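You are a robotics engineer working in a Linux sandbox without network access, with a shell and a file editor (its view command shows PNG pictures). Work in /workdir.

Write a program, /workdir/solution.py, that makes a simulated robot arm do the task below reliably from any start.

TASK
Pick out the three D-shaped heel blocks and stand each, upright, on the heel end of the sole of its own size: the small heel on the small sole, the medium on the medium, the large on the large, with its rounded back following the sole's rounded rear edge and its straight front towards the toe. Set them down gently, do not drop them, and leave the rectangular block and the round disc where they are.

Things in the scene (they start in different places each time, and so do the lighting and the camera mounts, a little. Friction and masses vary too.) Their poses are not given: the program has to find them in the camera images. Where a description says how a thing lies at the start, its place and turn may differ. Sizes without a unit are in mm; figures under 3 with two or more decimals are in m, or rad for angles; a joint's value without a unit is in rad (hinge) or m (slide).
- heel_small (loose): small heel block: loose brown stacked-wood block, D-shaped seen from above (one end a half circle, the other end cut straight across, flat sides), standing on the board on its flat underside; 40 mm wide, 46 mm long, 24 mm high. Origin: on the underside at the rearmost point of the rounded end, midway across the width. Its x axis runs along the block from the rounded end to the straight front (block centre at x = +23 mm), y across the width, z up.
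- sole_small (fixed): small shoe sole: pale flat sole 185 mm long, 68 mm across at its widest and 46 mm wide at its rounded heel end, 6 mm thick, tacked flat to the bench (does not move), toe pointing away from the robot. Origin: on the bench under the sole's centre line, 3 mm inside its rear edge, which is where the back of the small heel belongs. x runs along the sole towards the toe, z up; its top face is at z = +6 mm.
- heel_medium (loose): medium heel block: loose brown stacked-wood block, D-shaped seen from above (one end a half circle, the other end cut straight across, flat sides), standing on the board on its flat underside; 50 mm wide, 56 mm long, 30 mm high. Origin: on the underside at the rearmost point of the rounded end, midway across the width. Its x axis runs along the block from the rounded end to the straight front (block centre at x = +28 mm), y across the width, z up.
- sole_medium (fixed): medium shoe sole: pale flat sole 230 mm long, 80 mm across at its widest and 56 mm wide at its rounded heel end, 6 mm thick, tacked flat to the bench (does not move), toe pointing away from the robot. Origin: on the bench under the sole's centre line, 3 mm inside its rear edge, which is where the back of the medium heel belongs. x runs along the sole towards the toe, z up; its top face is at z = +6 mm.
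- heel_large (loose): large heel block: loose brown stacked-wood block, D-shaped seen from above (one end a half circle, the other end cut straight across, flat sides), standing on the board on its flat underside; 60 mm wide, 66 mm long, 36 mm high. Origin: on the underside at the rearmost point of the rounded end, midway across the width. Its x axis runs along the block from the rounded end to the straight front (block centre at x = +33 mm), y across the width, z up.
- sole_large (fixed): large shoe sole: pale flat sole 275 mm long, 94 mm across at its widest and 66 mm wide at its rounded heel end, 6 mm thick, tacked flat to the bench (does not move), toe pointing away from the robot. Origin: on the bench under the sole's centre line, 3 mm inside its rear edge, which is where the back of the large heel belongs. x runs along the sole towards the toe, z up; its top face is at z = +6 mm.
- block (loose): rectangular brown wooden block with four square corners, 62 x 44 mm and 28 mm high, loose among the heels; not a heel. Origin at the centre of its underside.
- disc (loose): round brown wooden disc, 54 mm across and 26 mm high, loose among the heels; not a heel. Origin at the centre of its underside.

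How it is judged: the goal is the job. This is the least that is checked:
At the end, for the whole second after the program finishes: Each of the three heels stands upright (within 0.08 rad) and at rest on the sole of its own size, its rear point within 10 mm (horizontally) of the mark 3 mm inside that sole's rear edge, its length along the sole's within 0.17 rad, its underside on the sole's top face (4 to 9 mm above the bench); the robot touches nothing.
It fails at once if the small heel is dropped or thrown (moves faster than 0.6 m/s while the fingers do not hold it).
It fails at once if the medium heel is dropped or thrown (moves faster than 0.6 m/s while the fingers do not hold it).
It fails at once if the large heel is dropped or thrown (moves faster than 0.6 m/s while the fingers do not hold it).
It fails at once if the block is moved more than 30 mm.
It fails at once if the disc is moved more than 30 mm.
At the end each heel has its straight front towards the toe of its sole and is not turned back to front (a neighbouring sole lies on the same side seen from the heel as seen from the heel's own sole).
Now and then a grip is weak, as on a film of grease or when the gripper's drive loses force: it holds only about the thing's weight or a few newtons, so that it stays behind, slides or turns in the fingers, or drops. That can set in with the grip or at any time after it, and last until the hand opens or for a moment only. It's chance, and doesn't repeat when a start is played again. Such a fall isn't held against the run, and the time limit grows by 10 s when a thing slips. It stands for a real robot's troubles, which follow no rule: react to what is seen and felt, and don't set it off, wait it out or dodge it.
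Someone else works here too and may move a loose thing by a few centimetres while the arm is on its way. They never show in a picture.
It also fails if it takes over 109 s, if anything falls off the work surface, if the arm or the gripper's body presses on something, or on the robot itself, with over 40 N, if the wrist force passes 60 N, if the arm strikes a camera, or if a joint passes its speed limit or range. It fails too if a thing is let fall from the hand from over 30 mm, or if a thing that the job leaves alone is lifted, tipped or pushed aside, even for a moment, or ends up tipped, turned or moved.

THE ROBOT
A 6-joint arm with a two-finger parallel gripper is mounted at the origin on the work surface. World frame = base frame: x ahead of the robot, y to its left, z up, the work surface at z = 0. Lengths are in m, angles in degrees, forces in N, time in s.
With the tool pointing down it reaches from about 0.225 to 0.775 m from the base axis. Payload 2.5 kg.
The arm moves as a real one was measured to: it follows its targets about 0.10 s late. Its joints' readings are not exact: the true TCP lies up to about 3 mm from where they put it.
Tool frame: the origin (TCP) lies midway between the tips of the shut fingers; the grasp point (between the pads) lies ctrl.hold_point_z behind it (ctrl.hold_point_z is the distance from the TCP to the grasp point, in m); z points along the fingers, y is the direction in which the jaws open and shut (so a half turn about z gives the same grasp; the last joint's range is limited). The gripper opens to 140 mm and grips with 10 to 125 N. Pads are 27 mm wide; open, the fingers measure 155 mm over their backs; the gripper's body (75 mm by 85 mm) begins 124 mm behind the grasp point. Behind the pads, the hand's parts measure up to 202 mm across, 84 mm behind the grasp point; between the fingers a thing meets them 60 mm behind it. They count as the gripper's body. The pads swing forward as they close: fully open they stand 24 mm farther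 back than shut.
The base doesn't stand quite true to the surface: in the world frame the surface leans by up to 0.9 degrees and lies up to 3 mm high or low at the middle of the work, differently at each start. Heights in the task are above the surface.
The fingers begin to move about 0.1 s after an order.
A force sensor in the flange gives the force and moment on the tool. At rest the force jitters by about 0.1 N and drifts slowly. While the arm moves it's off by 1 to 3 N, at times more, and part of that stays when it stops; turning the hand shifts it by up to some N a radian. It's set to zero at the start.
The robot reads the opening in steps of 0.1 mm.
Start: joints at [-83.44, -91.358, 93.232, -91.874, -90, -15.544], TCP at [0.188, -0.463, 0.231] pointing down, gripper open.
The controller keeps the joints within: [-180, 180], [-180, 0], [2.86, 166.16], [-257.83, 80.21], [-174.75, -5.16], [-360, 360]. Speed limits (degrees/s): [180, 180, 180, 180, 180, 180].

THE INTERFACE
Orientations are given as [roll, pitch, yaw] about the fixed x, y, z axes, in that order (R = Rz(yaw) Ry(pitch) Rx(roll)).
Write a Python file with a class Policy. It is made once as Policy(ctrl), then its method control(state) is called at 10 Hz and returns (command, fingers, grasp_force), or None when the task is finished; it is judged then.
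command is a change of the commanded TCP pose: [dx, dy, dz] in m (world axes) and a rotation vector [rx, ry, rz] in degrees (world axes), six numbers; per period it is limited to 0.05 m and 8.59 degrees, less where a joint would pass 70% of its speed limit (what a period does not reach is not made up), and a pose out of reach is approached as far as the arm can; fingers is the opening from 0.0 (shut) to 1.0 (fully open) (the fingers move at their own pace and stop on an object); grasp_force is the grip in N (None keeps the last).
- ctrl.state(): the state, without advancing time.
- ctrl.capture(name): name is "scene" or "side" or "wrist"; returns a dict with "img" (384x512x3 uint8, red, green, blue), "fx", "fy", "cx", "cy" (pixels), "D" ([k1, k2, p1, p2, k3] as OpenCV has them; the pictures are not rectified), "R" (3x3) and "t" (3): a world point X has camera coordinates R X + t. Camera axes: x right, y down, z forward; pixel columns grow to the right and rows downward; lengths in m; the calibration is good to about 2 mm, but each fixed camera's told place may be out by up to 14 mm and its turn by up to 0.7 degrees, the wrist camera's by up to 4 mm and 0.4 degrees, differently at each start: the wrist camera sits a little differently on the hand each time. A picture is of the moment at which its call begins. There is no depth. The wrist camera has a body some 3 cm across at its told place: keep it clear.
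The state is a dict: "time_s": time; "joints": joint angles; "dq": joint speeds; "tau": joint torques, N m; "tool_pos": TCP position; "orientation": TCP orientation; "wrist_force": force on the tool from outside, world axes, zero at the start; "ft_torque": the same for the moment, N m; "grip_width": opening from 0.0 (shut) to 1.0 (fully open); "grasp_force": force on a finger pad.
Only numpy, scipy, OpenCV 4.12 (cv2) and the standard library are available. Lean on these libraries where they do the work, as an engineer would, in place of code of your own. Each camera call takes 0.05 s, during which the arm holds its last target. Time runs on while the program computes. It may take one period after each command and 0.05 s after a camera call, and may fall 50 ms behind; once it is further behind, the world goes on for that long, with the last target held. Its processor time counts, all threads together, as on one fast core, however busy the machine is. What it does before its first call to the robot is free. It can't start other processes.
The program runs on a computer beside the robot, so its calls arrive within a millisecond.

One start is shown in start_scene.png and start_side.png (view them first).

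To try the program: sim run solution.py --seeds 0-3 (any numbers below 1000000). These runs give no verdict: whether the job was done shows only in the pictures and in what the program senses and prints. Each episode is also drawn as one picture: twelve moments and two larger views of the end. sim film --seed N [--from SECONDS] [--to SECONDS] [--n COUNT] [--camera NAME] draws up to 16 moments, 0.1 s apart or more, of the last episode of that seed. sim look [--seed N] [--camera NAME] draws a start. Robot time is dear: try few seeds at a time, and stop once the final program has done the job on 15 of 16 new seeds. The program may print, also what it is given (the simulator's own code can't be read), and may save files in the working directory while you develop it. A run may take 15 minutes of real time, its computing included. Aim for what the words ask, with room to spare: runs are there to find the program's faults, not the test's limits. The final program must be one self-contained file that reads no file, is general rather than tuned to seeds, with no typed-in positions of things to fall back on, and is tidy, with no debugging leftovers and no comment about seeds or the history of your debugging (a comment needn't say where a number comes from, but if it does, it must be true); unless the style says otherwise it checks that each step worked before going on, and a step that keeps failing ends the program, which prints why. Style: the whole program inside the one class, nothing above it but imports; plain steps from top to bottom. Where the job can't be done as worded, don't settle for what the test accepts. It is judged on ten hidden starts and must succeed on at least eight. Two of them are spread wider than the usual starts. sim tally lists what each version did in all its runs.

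```bash
cd /workdir; ls -la; sim --help; nproc; python3 -c "import cv2,scipy;print(cv2.__version__,scipy.__version__)"
```

View /workdir/start_scene.png

View /workdir/start_side.png

```text
total 584
drwxr-xr-x  3 agent agent   4096 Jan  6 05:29 .
drwxr-xr-x 23 root  root    4096 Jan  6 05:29 ..
drwxr-xr-x  2 agent agent   4096 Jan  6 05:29 pics
-rw-r--r--  1 agent agent 264260 Jan  1  1970 start_scene.png
-rw-r--r--  1 agent agent 315736 Jan  1  1970 start_side.png
usage: sim [-h] {run,look,film,tally} ...

positional arguments:
  {run,look,film,tally}

options:
  -h, --help            show this help message and exit
4
4.12.0 1.16.1
```

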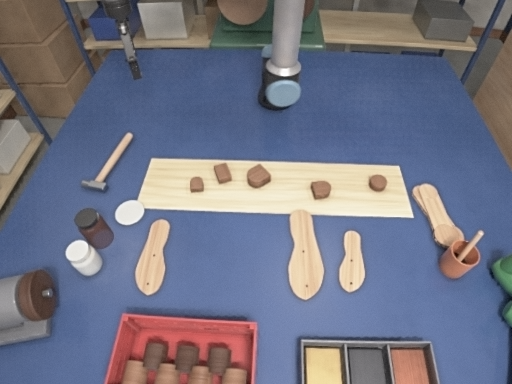

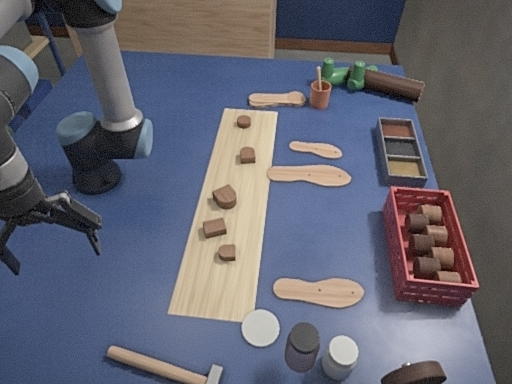

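```bash
cd /workdir; sim run --help; sim look --help; sim film --help; sim tally; for s in 1 2 3 4 5 6; do sim look --seed $s; done; ls pics
```

```text
usage: sim run [-h] [--seeds SEEDS] [--film] program

positional arguments:
  program

options:
  -h, --help     show this help message and exit
  --seeds SEEDS
  --film
usage: sim look [-h] [--seed SEED] [--camera CAMERA]

options:
  -h, --help       show this help message and exit
  --seed SEED
  --camera CAMERA
usage: sim film [-h] [--seed SEED] [--from START] [--to STOP] [--n N]
                [--camera CAMERA]

options:
  -h, --help       show this help message and exit
  --seed SEED
  --from START
  --to STOP
  --n N
  --camera CAMERA
no runs yet
picture: /workdir/pics/look_1.png
picture: /workdir/pics/look_2.png
picture: /workdir/pics/look_3.png
picture: /workdir/pics/look_4.png
picture: /workdir/pics/look_5.png
picture: /workdir/pics/look_6.png
look_1.png
look_2.png
look_3.png
look_4.png
look_5.png
look_6.png
```

```bash
cd /workdir; python3 -c "
import cv2,numpy as np
a=[cv2.imread(f'pics/look_{i}.png') for i in range(1,7)]
print(a[0].shape)
cv2.imwrite('m.png',np.vstack([np.hstack(a[i:i+2]) for i in (0,2,4)]))"
```

View /workdir/m.png

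```text
(384, 512, 3)
```

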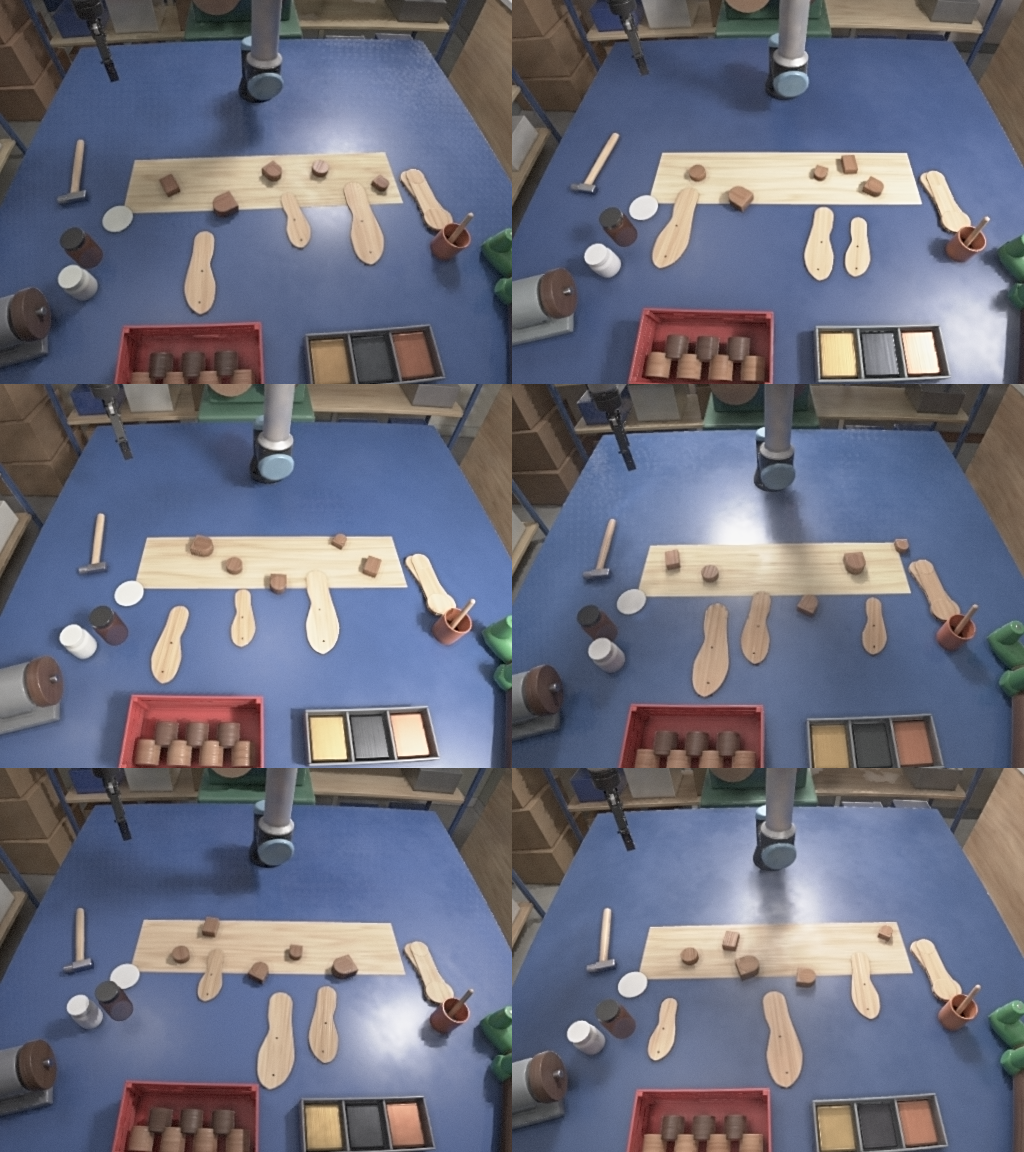

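```bash
cd /workdir; mkdir -p data; cat > probe.py <<'E'
import numpy as np, pickle, cv2
from scipy.spatial.transform import Rotation as Rot
class Policy:
    def __init__(s,ctrl):
        s.c=ctrl; s.g=s.run()
    def control(s,st):
        s.st=st
        return next(s.g,None)
    def run(s):
        np.set_printoptions(precision=4,suppress=True)
        print(s.st, s.c.hold_point_z, [a for a in dir(s.c) if a[0]!='_'])
        for n in ('scene','side','wrist'):
            c=s.c.capture(n); print(n,{k:v for k,v in c.items() if k!='img'}, -np.array(c['R']).T@c['t'])
            cv2.imwrite(f'data/p_{n}.png',c['img'][...,::-1])
        Rt=Rot.from_euler('xyz',s.st['orientation'],degrees=True).as_matrix()
        R=np.array(c['R'])
        print('cam in tool',Rt.T@R.T, Rt.T@(-R.T@c['t']-s.st['tool_pos']))
        yield np.zeros(6),1.0,None
E
sim run probe.py --seeds 1
```

View /workdir/data/p_wrist.png

```text
seed 1: ran (1.55 s)
  peaks (forces smoothed over 0.04 s; joint_speed as a share of its limit): {'wrist_N': 0.03, 'joint_speed': 0.0}
  printed:
    {'time_s': 0.0, 'joints': array([-83.4396, -91.3581,  93.2317, -91.8745, -90.0002, -15.5441]), 'dq': array([ 0.0039,  0.0134, -0.018 , -0.0379,  0.0249,  0.0257]), 'tau': array([  0.2965, -22.4898, -23.6998,  -2.6568,   0.0448,   0.0175]), 'tool_pos': array([ 0.1882, -0.4633,  0.2312]), 'orientation': array([179.9996,  -0.0008, -67.8955]), 'wrist_force': array([0., 0., 0.]), 'ft_torque': array([0.0132, 0.0088, 0.005 ]), 'grasp_force': 0.0, 'grip_width': 1.0} 0.0188 ['MotionError', 'capture', 'hold_point_z', 'state']
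    scene {'fx': 324.5260280254379, 'fy': 324.5260280254379, 'cx': 258.1629448922521, 'cy': 186.08396362659877, 'D': array([-0.0929,  0.    ,  0.    ,  0.    ,  0.    ]), 'R': array([[ 0.0433,  0.999 ,  0.0071],
           [ 0.8027, -0.0306, -0.5956],
           [-0.5948,  0.0315, -0.8033]]), 't': array([-0.0023, -0.3909,  1.3055])} [ 1.0904 -0.0507  0.8159]
    side {'fx': 380.46165871016353, 'fy': 380.46165871016353, 'cx': 251.17301167342941, 'cy': 191.87680064349624, 'D': array([0.0009, 0.    , 0.    , 0.    , 0.    ]), 'R': array([[ 0.9956,  0.0865, -0.0352],
           [ 0.0401, -0.7362, -0.6756],
           [-0.0844,  0.6712, -0.7365]]), 't': array([-0.5044, -0.0222,  1.2308])} [ 0.6069 -0.7988  0.8736]
    wrist {'fx': 275.53699923060543, 'fy': 275.53699923060543, 'cx': 258.62405742682404, 'cy': 193.02006074721479, 'D': array([-0.0024,  0.    ,  0.    ,  0.    ,  0.    ]), 'R': array([[-0.9262, -0.377 , -0.0006],
           [-0.3673,  0.9019,  0.2274],
           [-0.0852,  0.2109, -0.9738]]), 't': array([0.0121, 0.4574, 0.5755])} [ 0.2282 -0.5293  0.4564]
    cam in tool [[ 0.0008 -0.9738 -0.2274]
     [ 1.      0.0009 -0.0004]
     [ 0.0006 -0.2274  0.9738]] [ 0.0762 -0.0123 -0.2252]
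seed 1 drawn, picture: /workdir/pics/film_1_1.png
1 run
```

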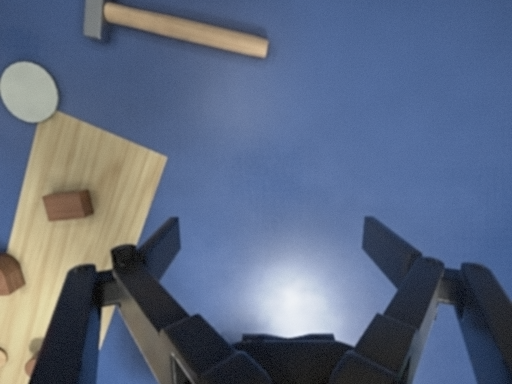

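```bash
cd /workdir; cat > probe.py <<'E'
import numpy as np, pickle, cv2, os
from scipy.spatial.transform import Rotation as Rot
class Policy:
    def __init__(s,ctrl):
        s.c=ctrl; s.g=s.run(); s.f=1.0
    def control(s,st):
        s.st=st
        return next(s.g,None)
    def move(s,p,R,v=0.35):
        d=np.array(p)-s.p; r=(R*s.R.inv()).as_rotvec(degrees=True)
        n=int(max(np.linalg.norm(d)/v*15,np.linalg.norm(r)/70*15,4))+1
        u=np.diff((1-np.cos(np.linspace(0,np.pi,n+1)))/2)
        for k in u: yield np.r_[d*k,r*k],s.f,None
        s.p=np.array(p); s.R=R
        for k in range(4): yield np.zeros(6),s.f,None
    def run(s):
        s.p=s.st['tool_pos'].copy(); s.R=Rot.from_euler('xyz',s.st['orientation'],degrees=True)
        out={n:s.c.capture(n) for n in ('scene','side')}; W=[]
        E=lambda p,y:Rot.from_euler('xyz',[180,p,y],degrees=True)
        for y in (-.3,-.1,.1,.3):
            yield from s.move([.42,y,.27],E(-28,0))
            c=s.c.capture('wrist'); c['st']=s.c.state(); W.append(c)
            print(np.round(s.st['tool_pos']-s.p,4),np.round(s.st['joints']),np.round(s.st['wrist_force'],1))
        for y in (.3,.15,0,-.15,-.3):
            yield from s.move([.43,y,.08],E(0,0))
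            c=s.c.capture('wrist'); c['st']=s.c.state(); W.append(c)
        for y in (-.25,0,.25):
            yield from s.move([.55,y,.12],E(-13,0))
            c=s.c.capture('wrist'); c['st']=s.c.state(); W.append(c)
        out['wrist']=W
        pickle.dump(out,open('data/d_%d.pk'%int(abs(out['scene']['t'][1])*1e6),'wb'))
E
sim run probe.py --seeds 1-6; ls -tr data
cat > show.py <<'E'
import pickle,glob,cv2,numpy as np,sys
for i,f in enumerate(sorted(glob.glob('data/d_*.pk'))):
    d=pickle.load(open(f,'rb')); a=[c['img'][...,::-1] for c in d['wrist']]
    cv2.imwrite(f'm{i}.png',np.vstack([np.hstack(a[i:i+3]) for i in (0,3,6,9)]))
E
python3 show.py
```

View /workdir/m0.png

View /workdir/m1.png

```text
seed 1: ran (17.6 s)
  peaks (forces smoothed over 0.04 s; joint_speed as a share of its limit): {'wrist_N': 1.8, 'joint_speed': 0.42}
  printed:
    [ 0. -0.  0.] [ -69. -106.  108. -103.  -64.  -67.] [-1.2  6.8  2.7]
    [0. 0. 0.] [ -50. -125.  121. -105.  -69.  -47.] [-0.5  7.2  2.4]
    [-0.  0.  0.] [  -8. -124.  122. -116.  -86.   -7.] [-0.4  7.   2.3]
    [-0.  0. -0.] [  29. -105.  111. -121. -103.   27.] [-1.1  7.1  2.3]
seed 2: ran (17.6 s)
  peaks (forces smoothed over 0.04 s; joint_speed as a share of its limit): {'wrist_N': 1.81, 'joint_speed': 0.42}; upsets: ['heel_small was moved 19 mm at 7.8 s']
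  printed:
    [0. 0. 0.] [ -69. -106.  108. -103.  -64.  -67.] [-1.1  1.8  0.1]
    [0. 0. 0.] [ -50. -125.  121. -105.  -69.  -47.] [-0.6  1.6  1. ]
    [-0.  0.  0.] [  -8. -124.  122. -116.  -86.   -7.] [-0.7  2.3  1.4]
    [-0.  0.  0.] [  29. -105.  111. -121. -103.   27.] [-1.2  2.4  0.9]
seed 3: ran (17.6 s)
  peaks (forces smoothed over 0.04 s; joint_speed as a share of its limit): {'wrist_N': 1.82, 'joint_speed': 0.42}; upsets: ['heel_small was moved 25 mm at 5.2 s']
  printed:
    [-0. -0. -0.] [ -69. -106.  108. -103.  -64.  -67.] [-2.2 -0.9 -1.5]
    [-0.  0.  0.] [ -50. -125.  121. -105.  -69.  -47.] [-2.2 -1.  -1. ]
    [-0.  0. -0.] [  -8. -124.  122. -116.  -86.   -7.] [-2.5 -0.4 -0.9]
    [-0.  0. -0.] [  29. -105.  111. -121. -103.   27.] [-2.2  0.  -1.8]
seed 4: ran (17.6 s)
  peaks (forces smoothed over 0.04 s; joint_speed as a share of its limit): {'wrist_N': 1.81, 'joint_speed': 0.42}
  printed:
    [-0.  0.  0.] [ -69. -106.  108. -103.  -64.  -67.] [ 3.6 -1.9  0. ]
    [-0.  0.  0.] [ -50. -125.  121. -105.  -69.  -47.] [ 4.9 -1.9  0.4]
    [-0.  0.  0.] [  -8. -124.  122. -116.  -86.   -7.] [ 4.1 -1.9  0.1]
    [-0.  0.  0.] [  29. -105.  111. -121. -103.   27.] [ 4.2 -1.8  0.1]
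seed 5: ran (17.6 s)
  peaks (forces smoothed over 0.04 s; joint_speed as a share of its limit): {'wrist_N': 1.82, 'joint_speed': 0.42}
  printed:
    [-0.  0.  0.] [ -69. -106.  108. -103.  -64.  -67.] [-5.7 -3.8 -3.1]
    [-0.  0.  0.] [ -50. -125.  121. -105.  -69.  -47.] [-5.4 -4.7 -2.6]
    [-0.  0. -0.] [  -8. -124.  122. -116.  -86.   -7.] [-4.8 -4.3 -2.4]
    [-0.  0. -0.] [  29. -105.  111. -121. -103.   27.] [-5.  -3.6 -2.3]
seed 6: ran (17.6 s)
  peaks (forces smoothed over 0.04 s; joint_speed as a share of its limit): {'wrist_N': 1.81, 'joint_speed': 0.42}
  printed:
    [-0.  0. -0.] [ -69. -106.  108. -103.  -64.  -67.] [-6.1 -1.4 -2.1]
    [ 0.  0. -0.] [ -50. -125.  121. -105.  -69.  -47.] [-4.4 -1.8 -1.6]
    [ 0.  0. -0.] [  -8. -124.  122. -116.  -86.   -7.] [-5.1 -2.3 -1.4]
    [ 0.  0. -0.] [  29. -105.  111. -121. -103.   27.] [-4.7 -1.2 -1.7]
seed 1 drawn, picture: /workdir/pics/film_7_1.png
seed 2 drawn, picture: /workdir/pics/film_7_2.png
seed 3 drawn, picture: /workdir/pics/film_7_3.png
seed 4 drawn, picture: /workdir/pics/film_7_4.png
seed 5 drawn, picture: /workdir/pics/film_7_5.png
seed 6 drawn, picture: /workdir/pics/film_7_6.png
6 run
p_scene.png
p_side.png
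p_wrist.png
d_402959.pk
d_414262.pk
d_352061.pk
d_390944.pk
d_398887.pk
d_391753.pk
```

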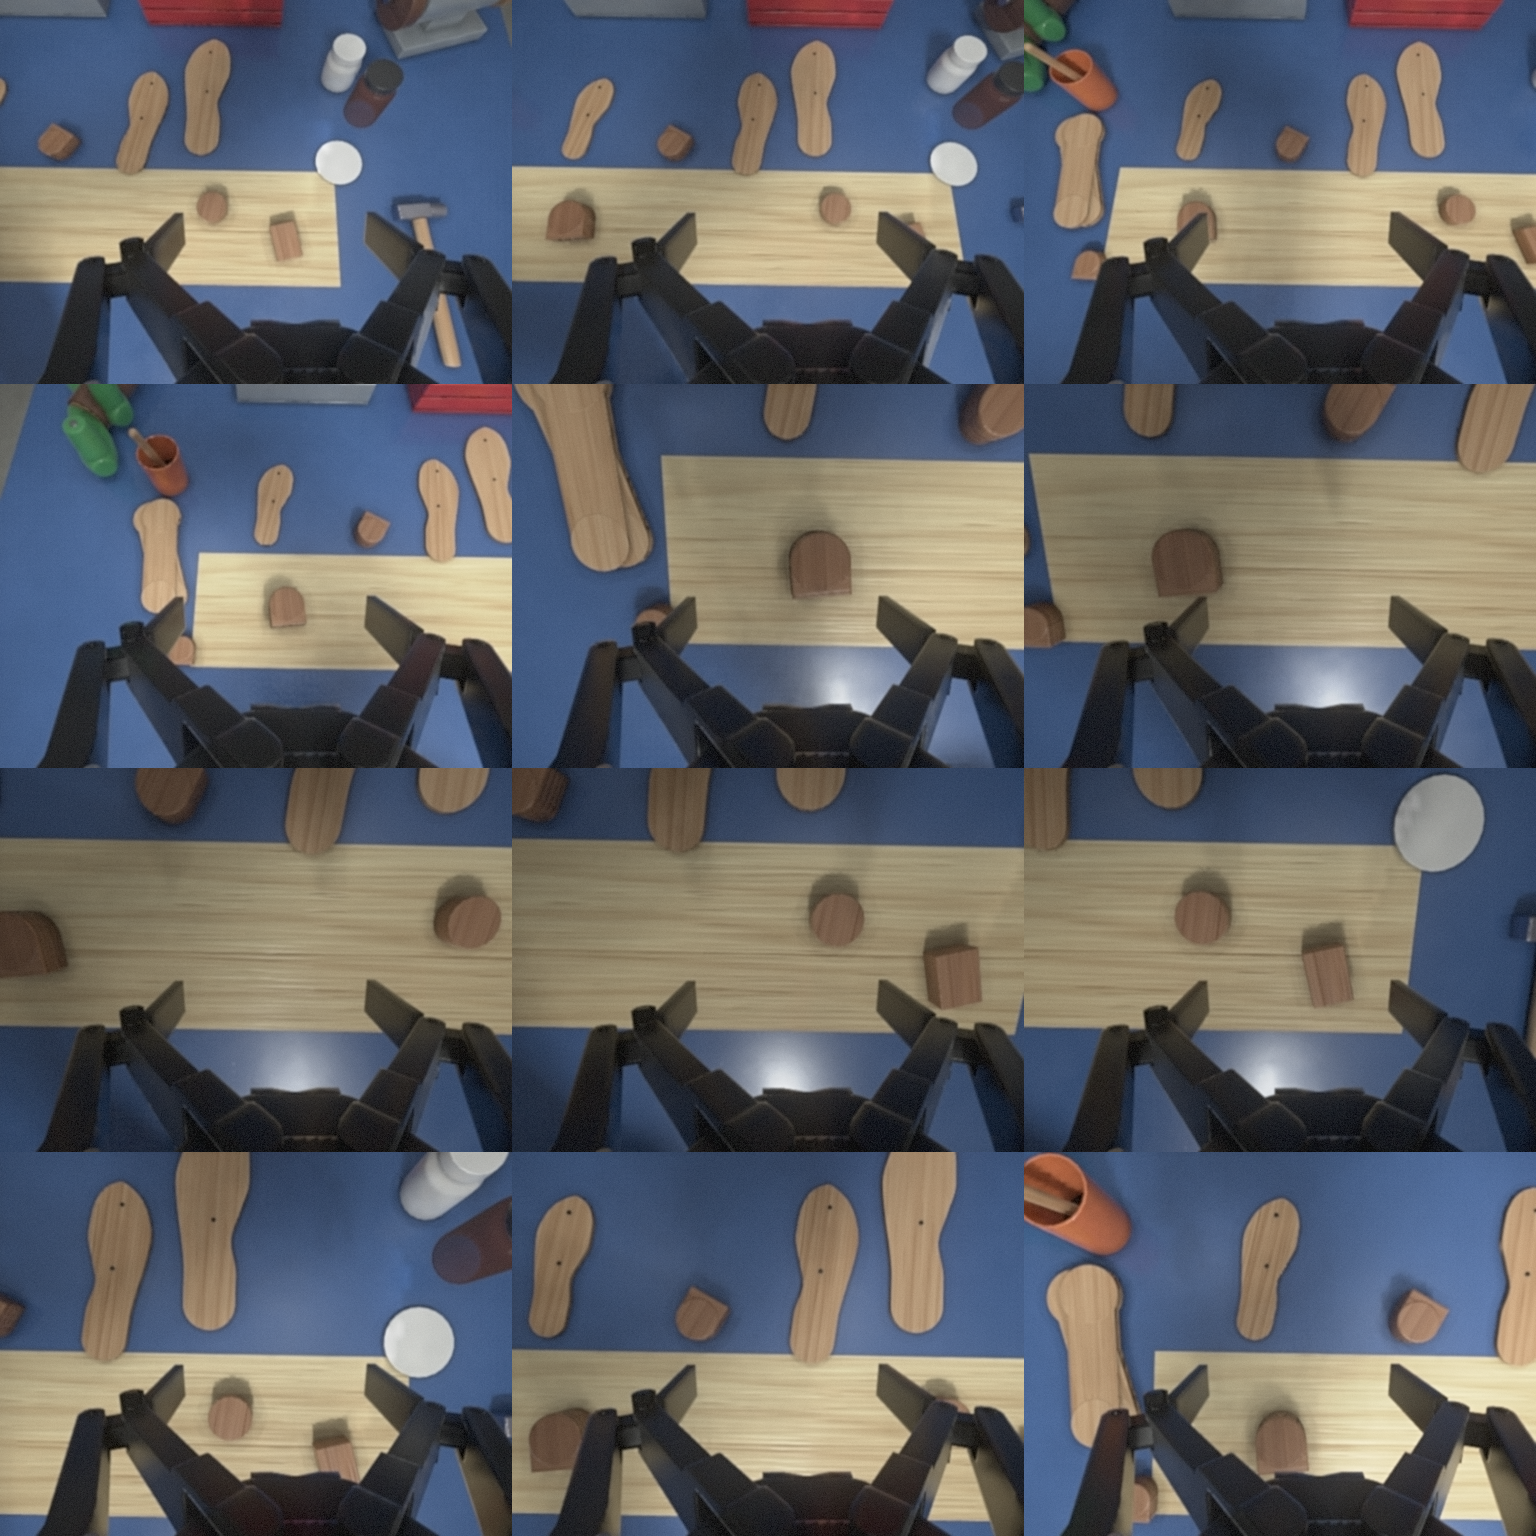

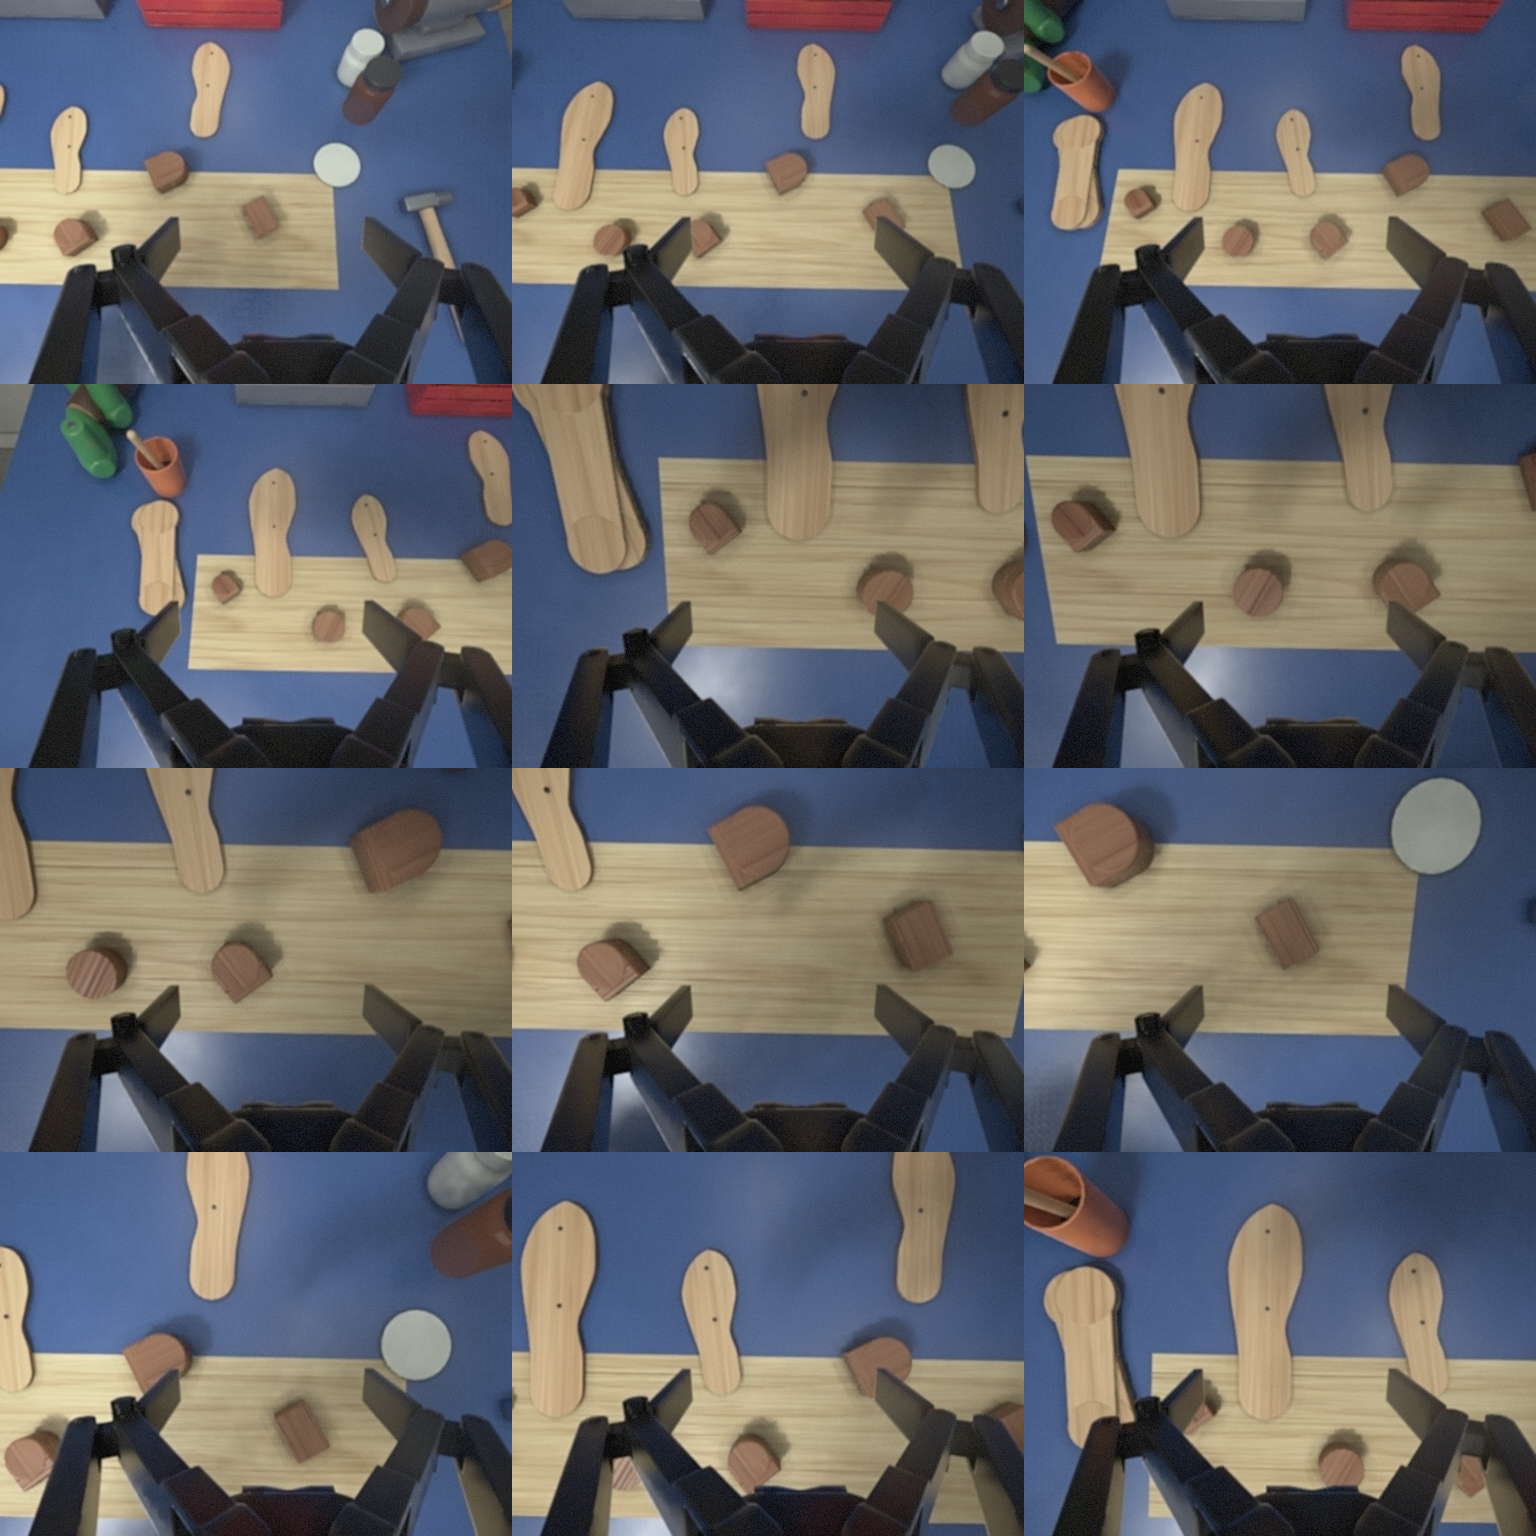

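```bash
cd /workdir; cat > show2.py <<'E'
import pickle,glob,cv2,numpy as np,sys
rows=[]
for i,f in enumerate(sorted(glob.glob('data/d_*.pk'))):
    d=pickle.load(open(f,'rb')); r=[]
    for k in (2,6):
        im=d['wrist'][k]['img'][:300]
        b=cv2.GaussianBlur(im.astype(np.float32),(0,0),0.8)+1
        h=cv2.cvtColor(b/256,cv2.COLOR_RGB2HSV); hue=(h[...,0]+20)%360
        v=cv2.applyColorMap(np.clip(hue*255/80,0,255).astype(np.uint8),cv2.COLORMAP_TURBO)
        r+=[im[...,::-1],v]
    rows.append(np.hstack(r))
cv2.imwrite('m.png',np.vstack(rows))
E
python3 show2.py
```

View /workdir/m.png

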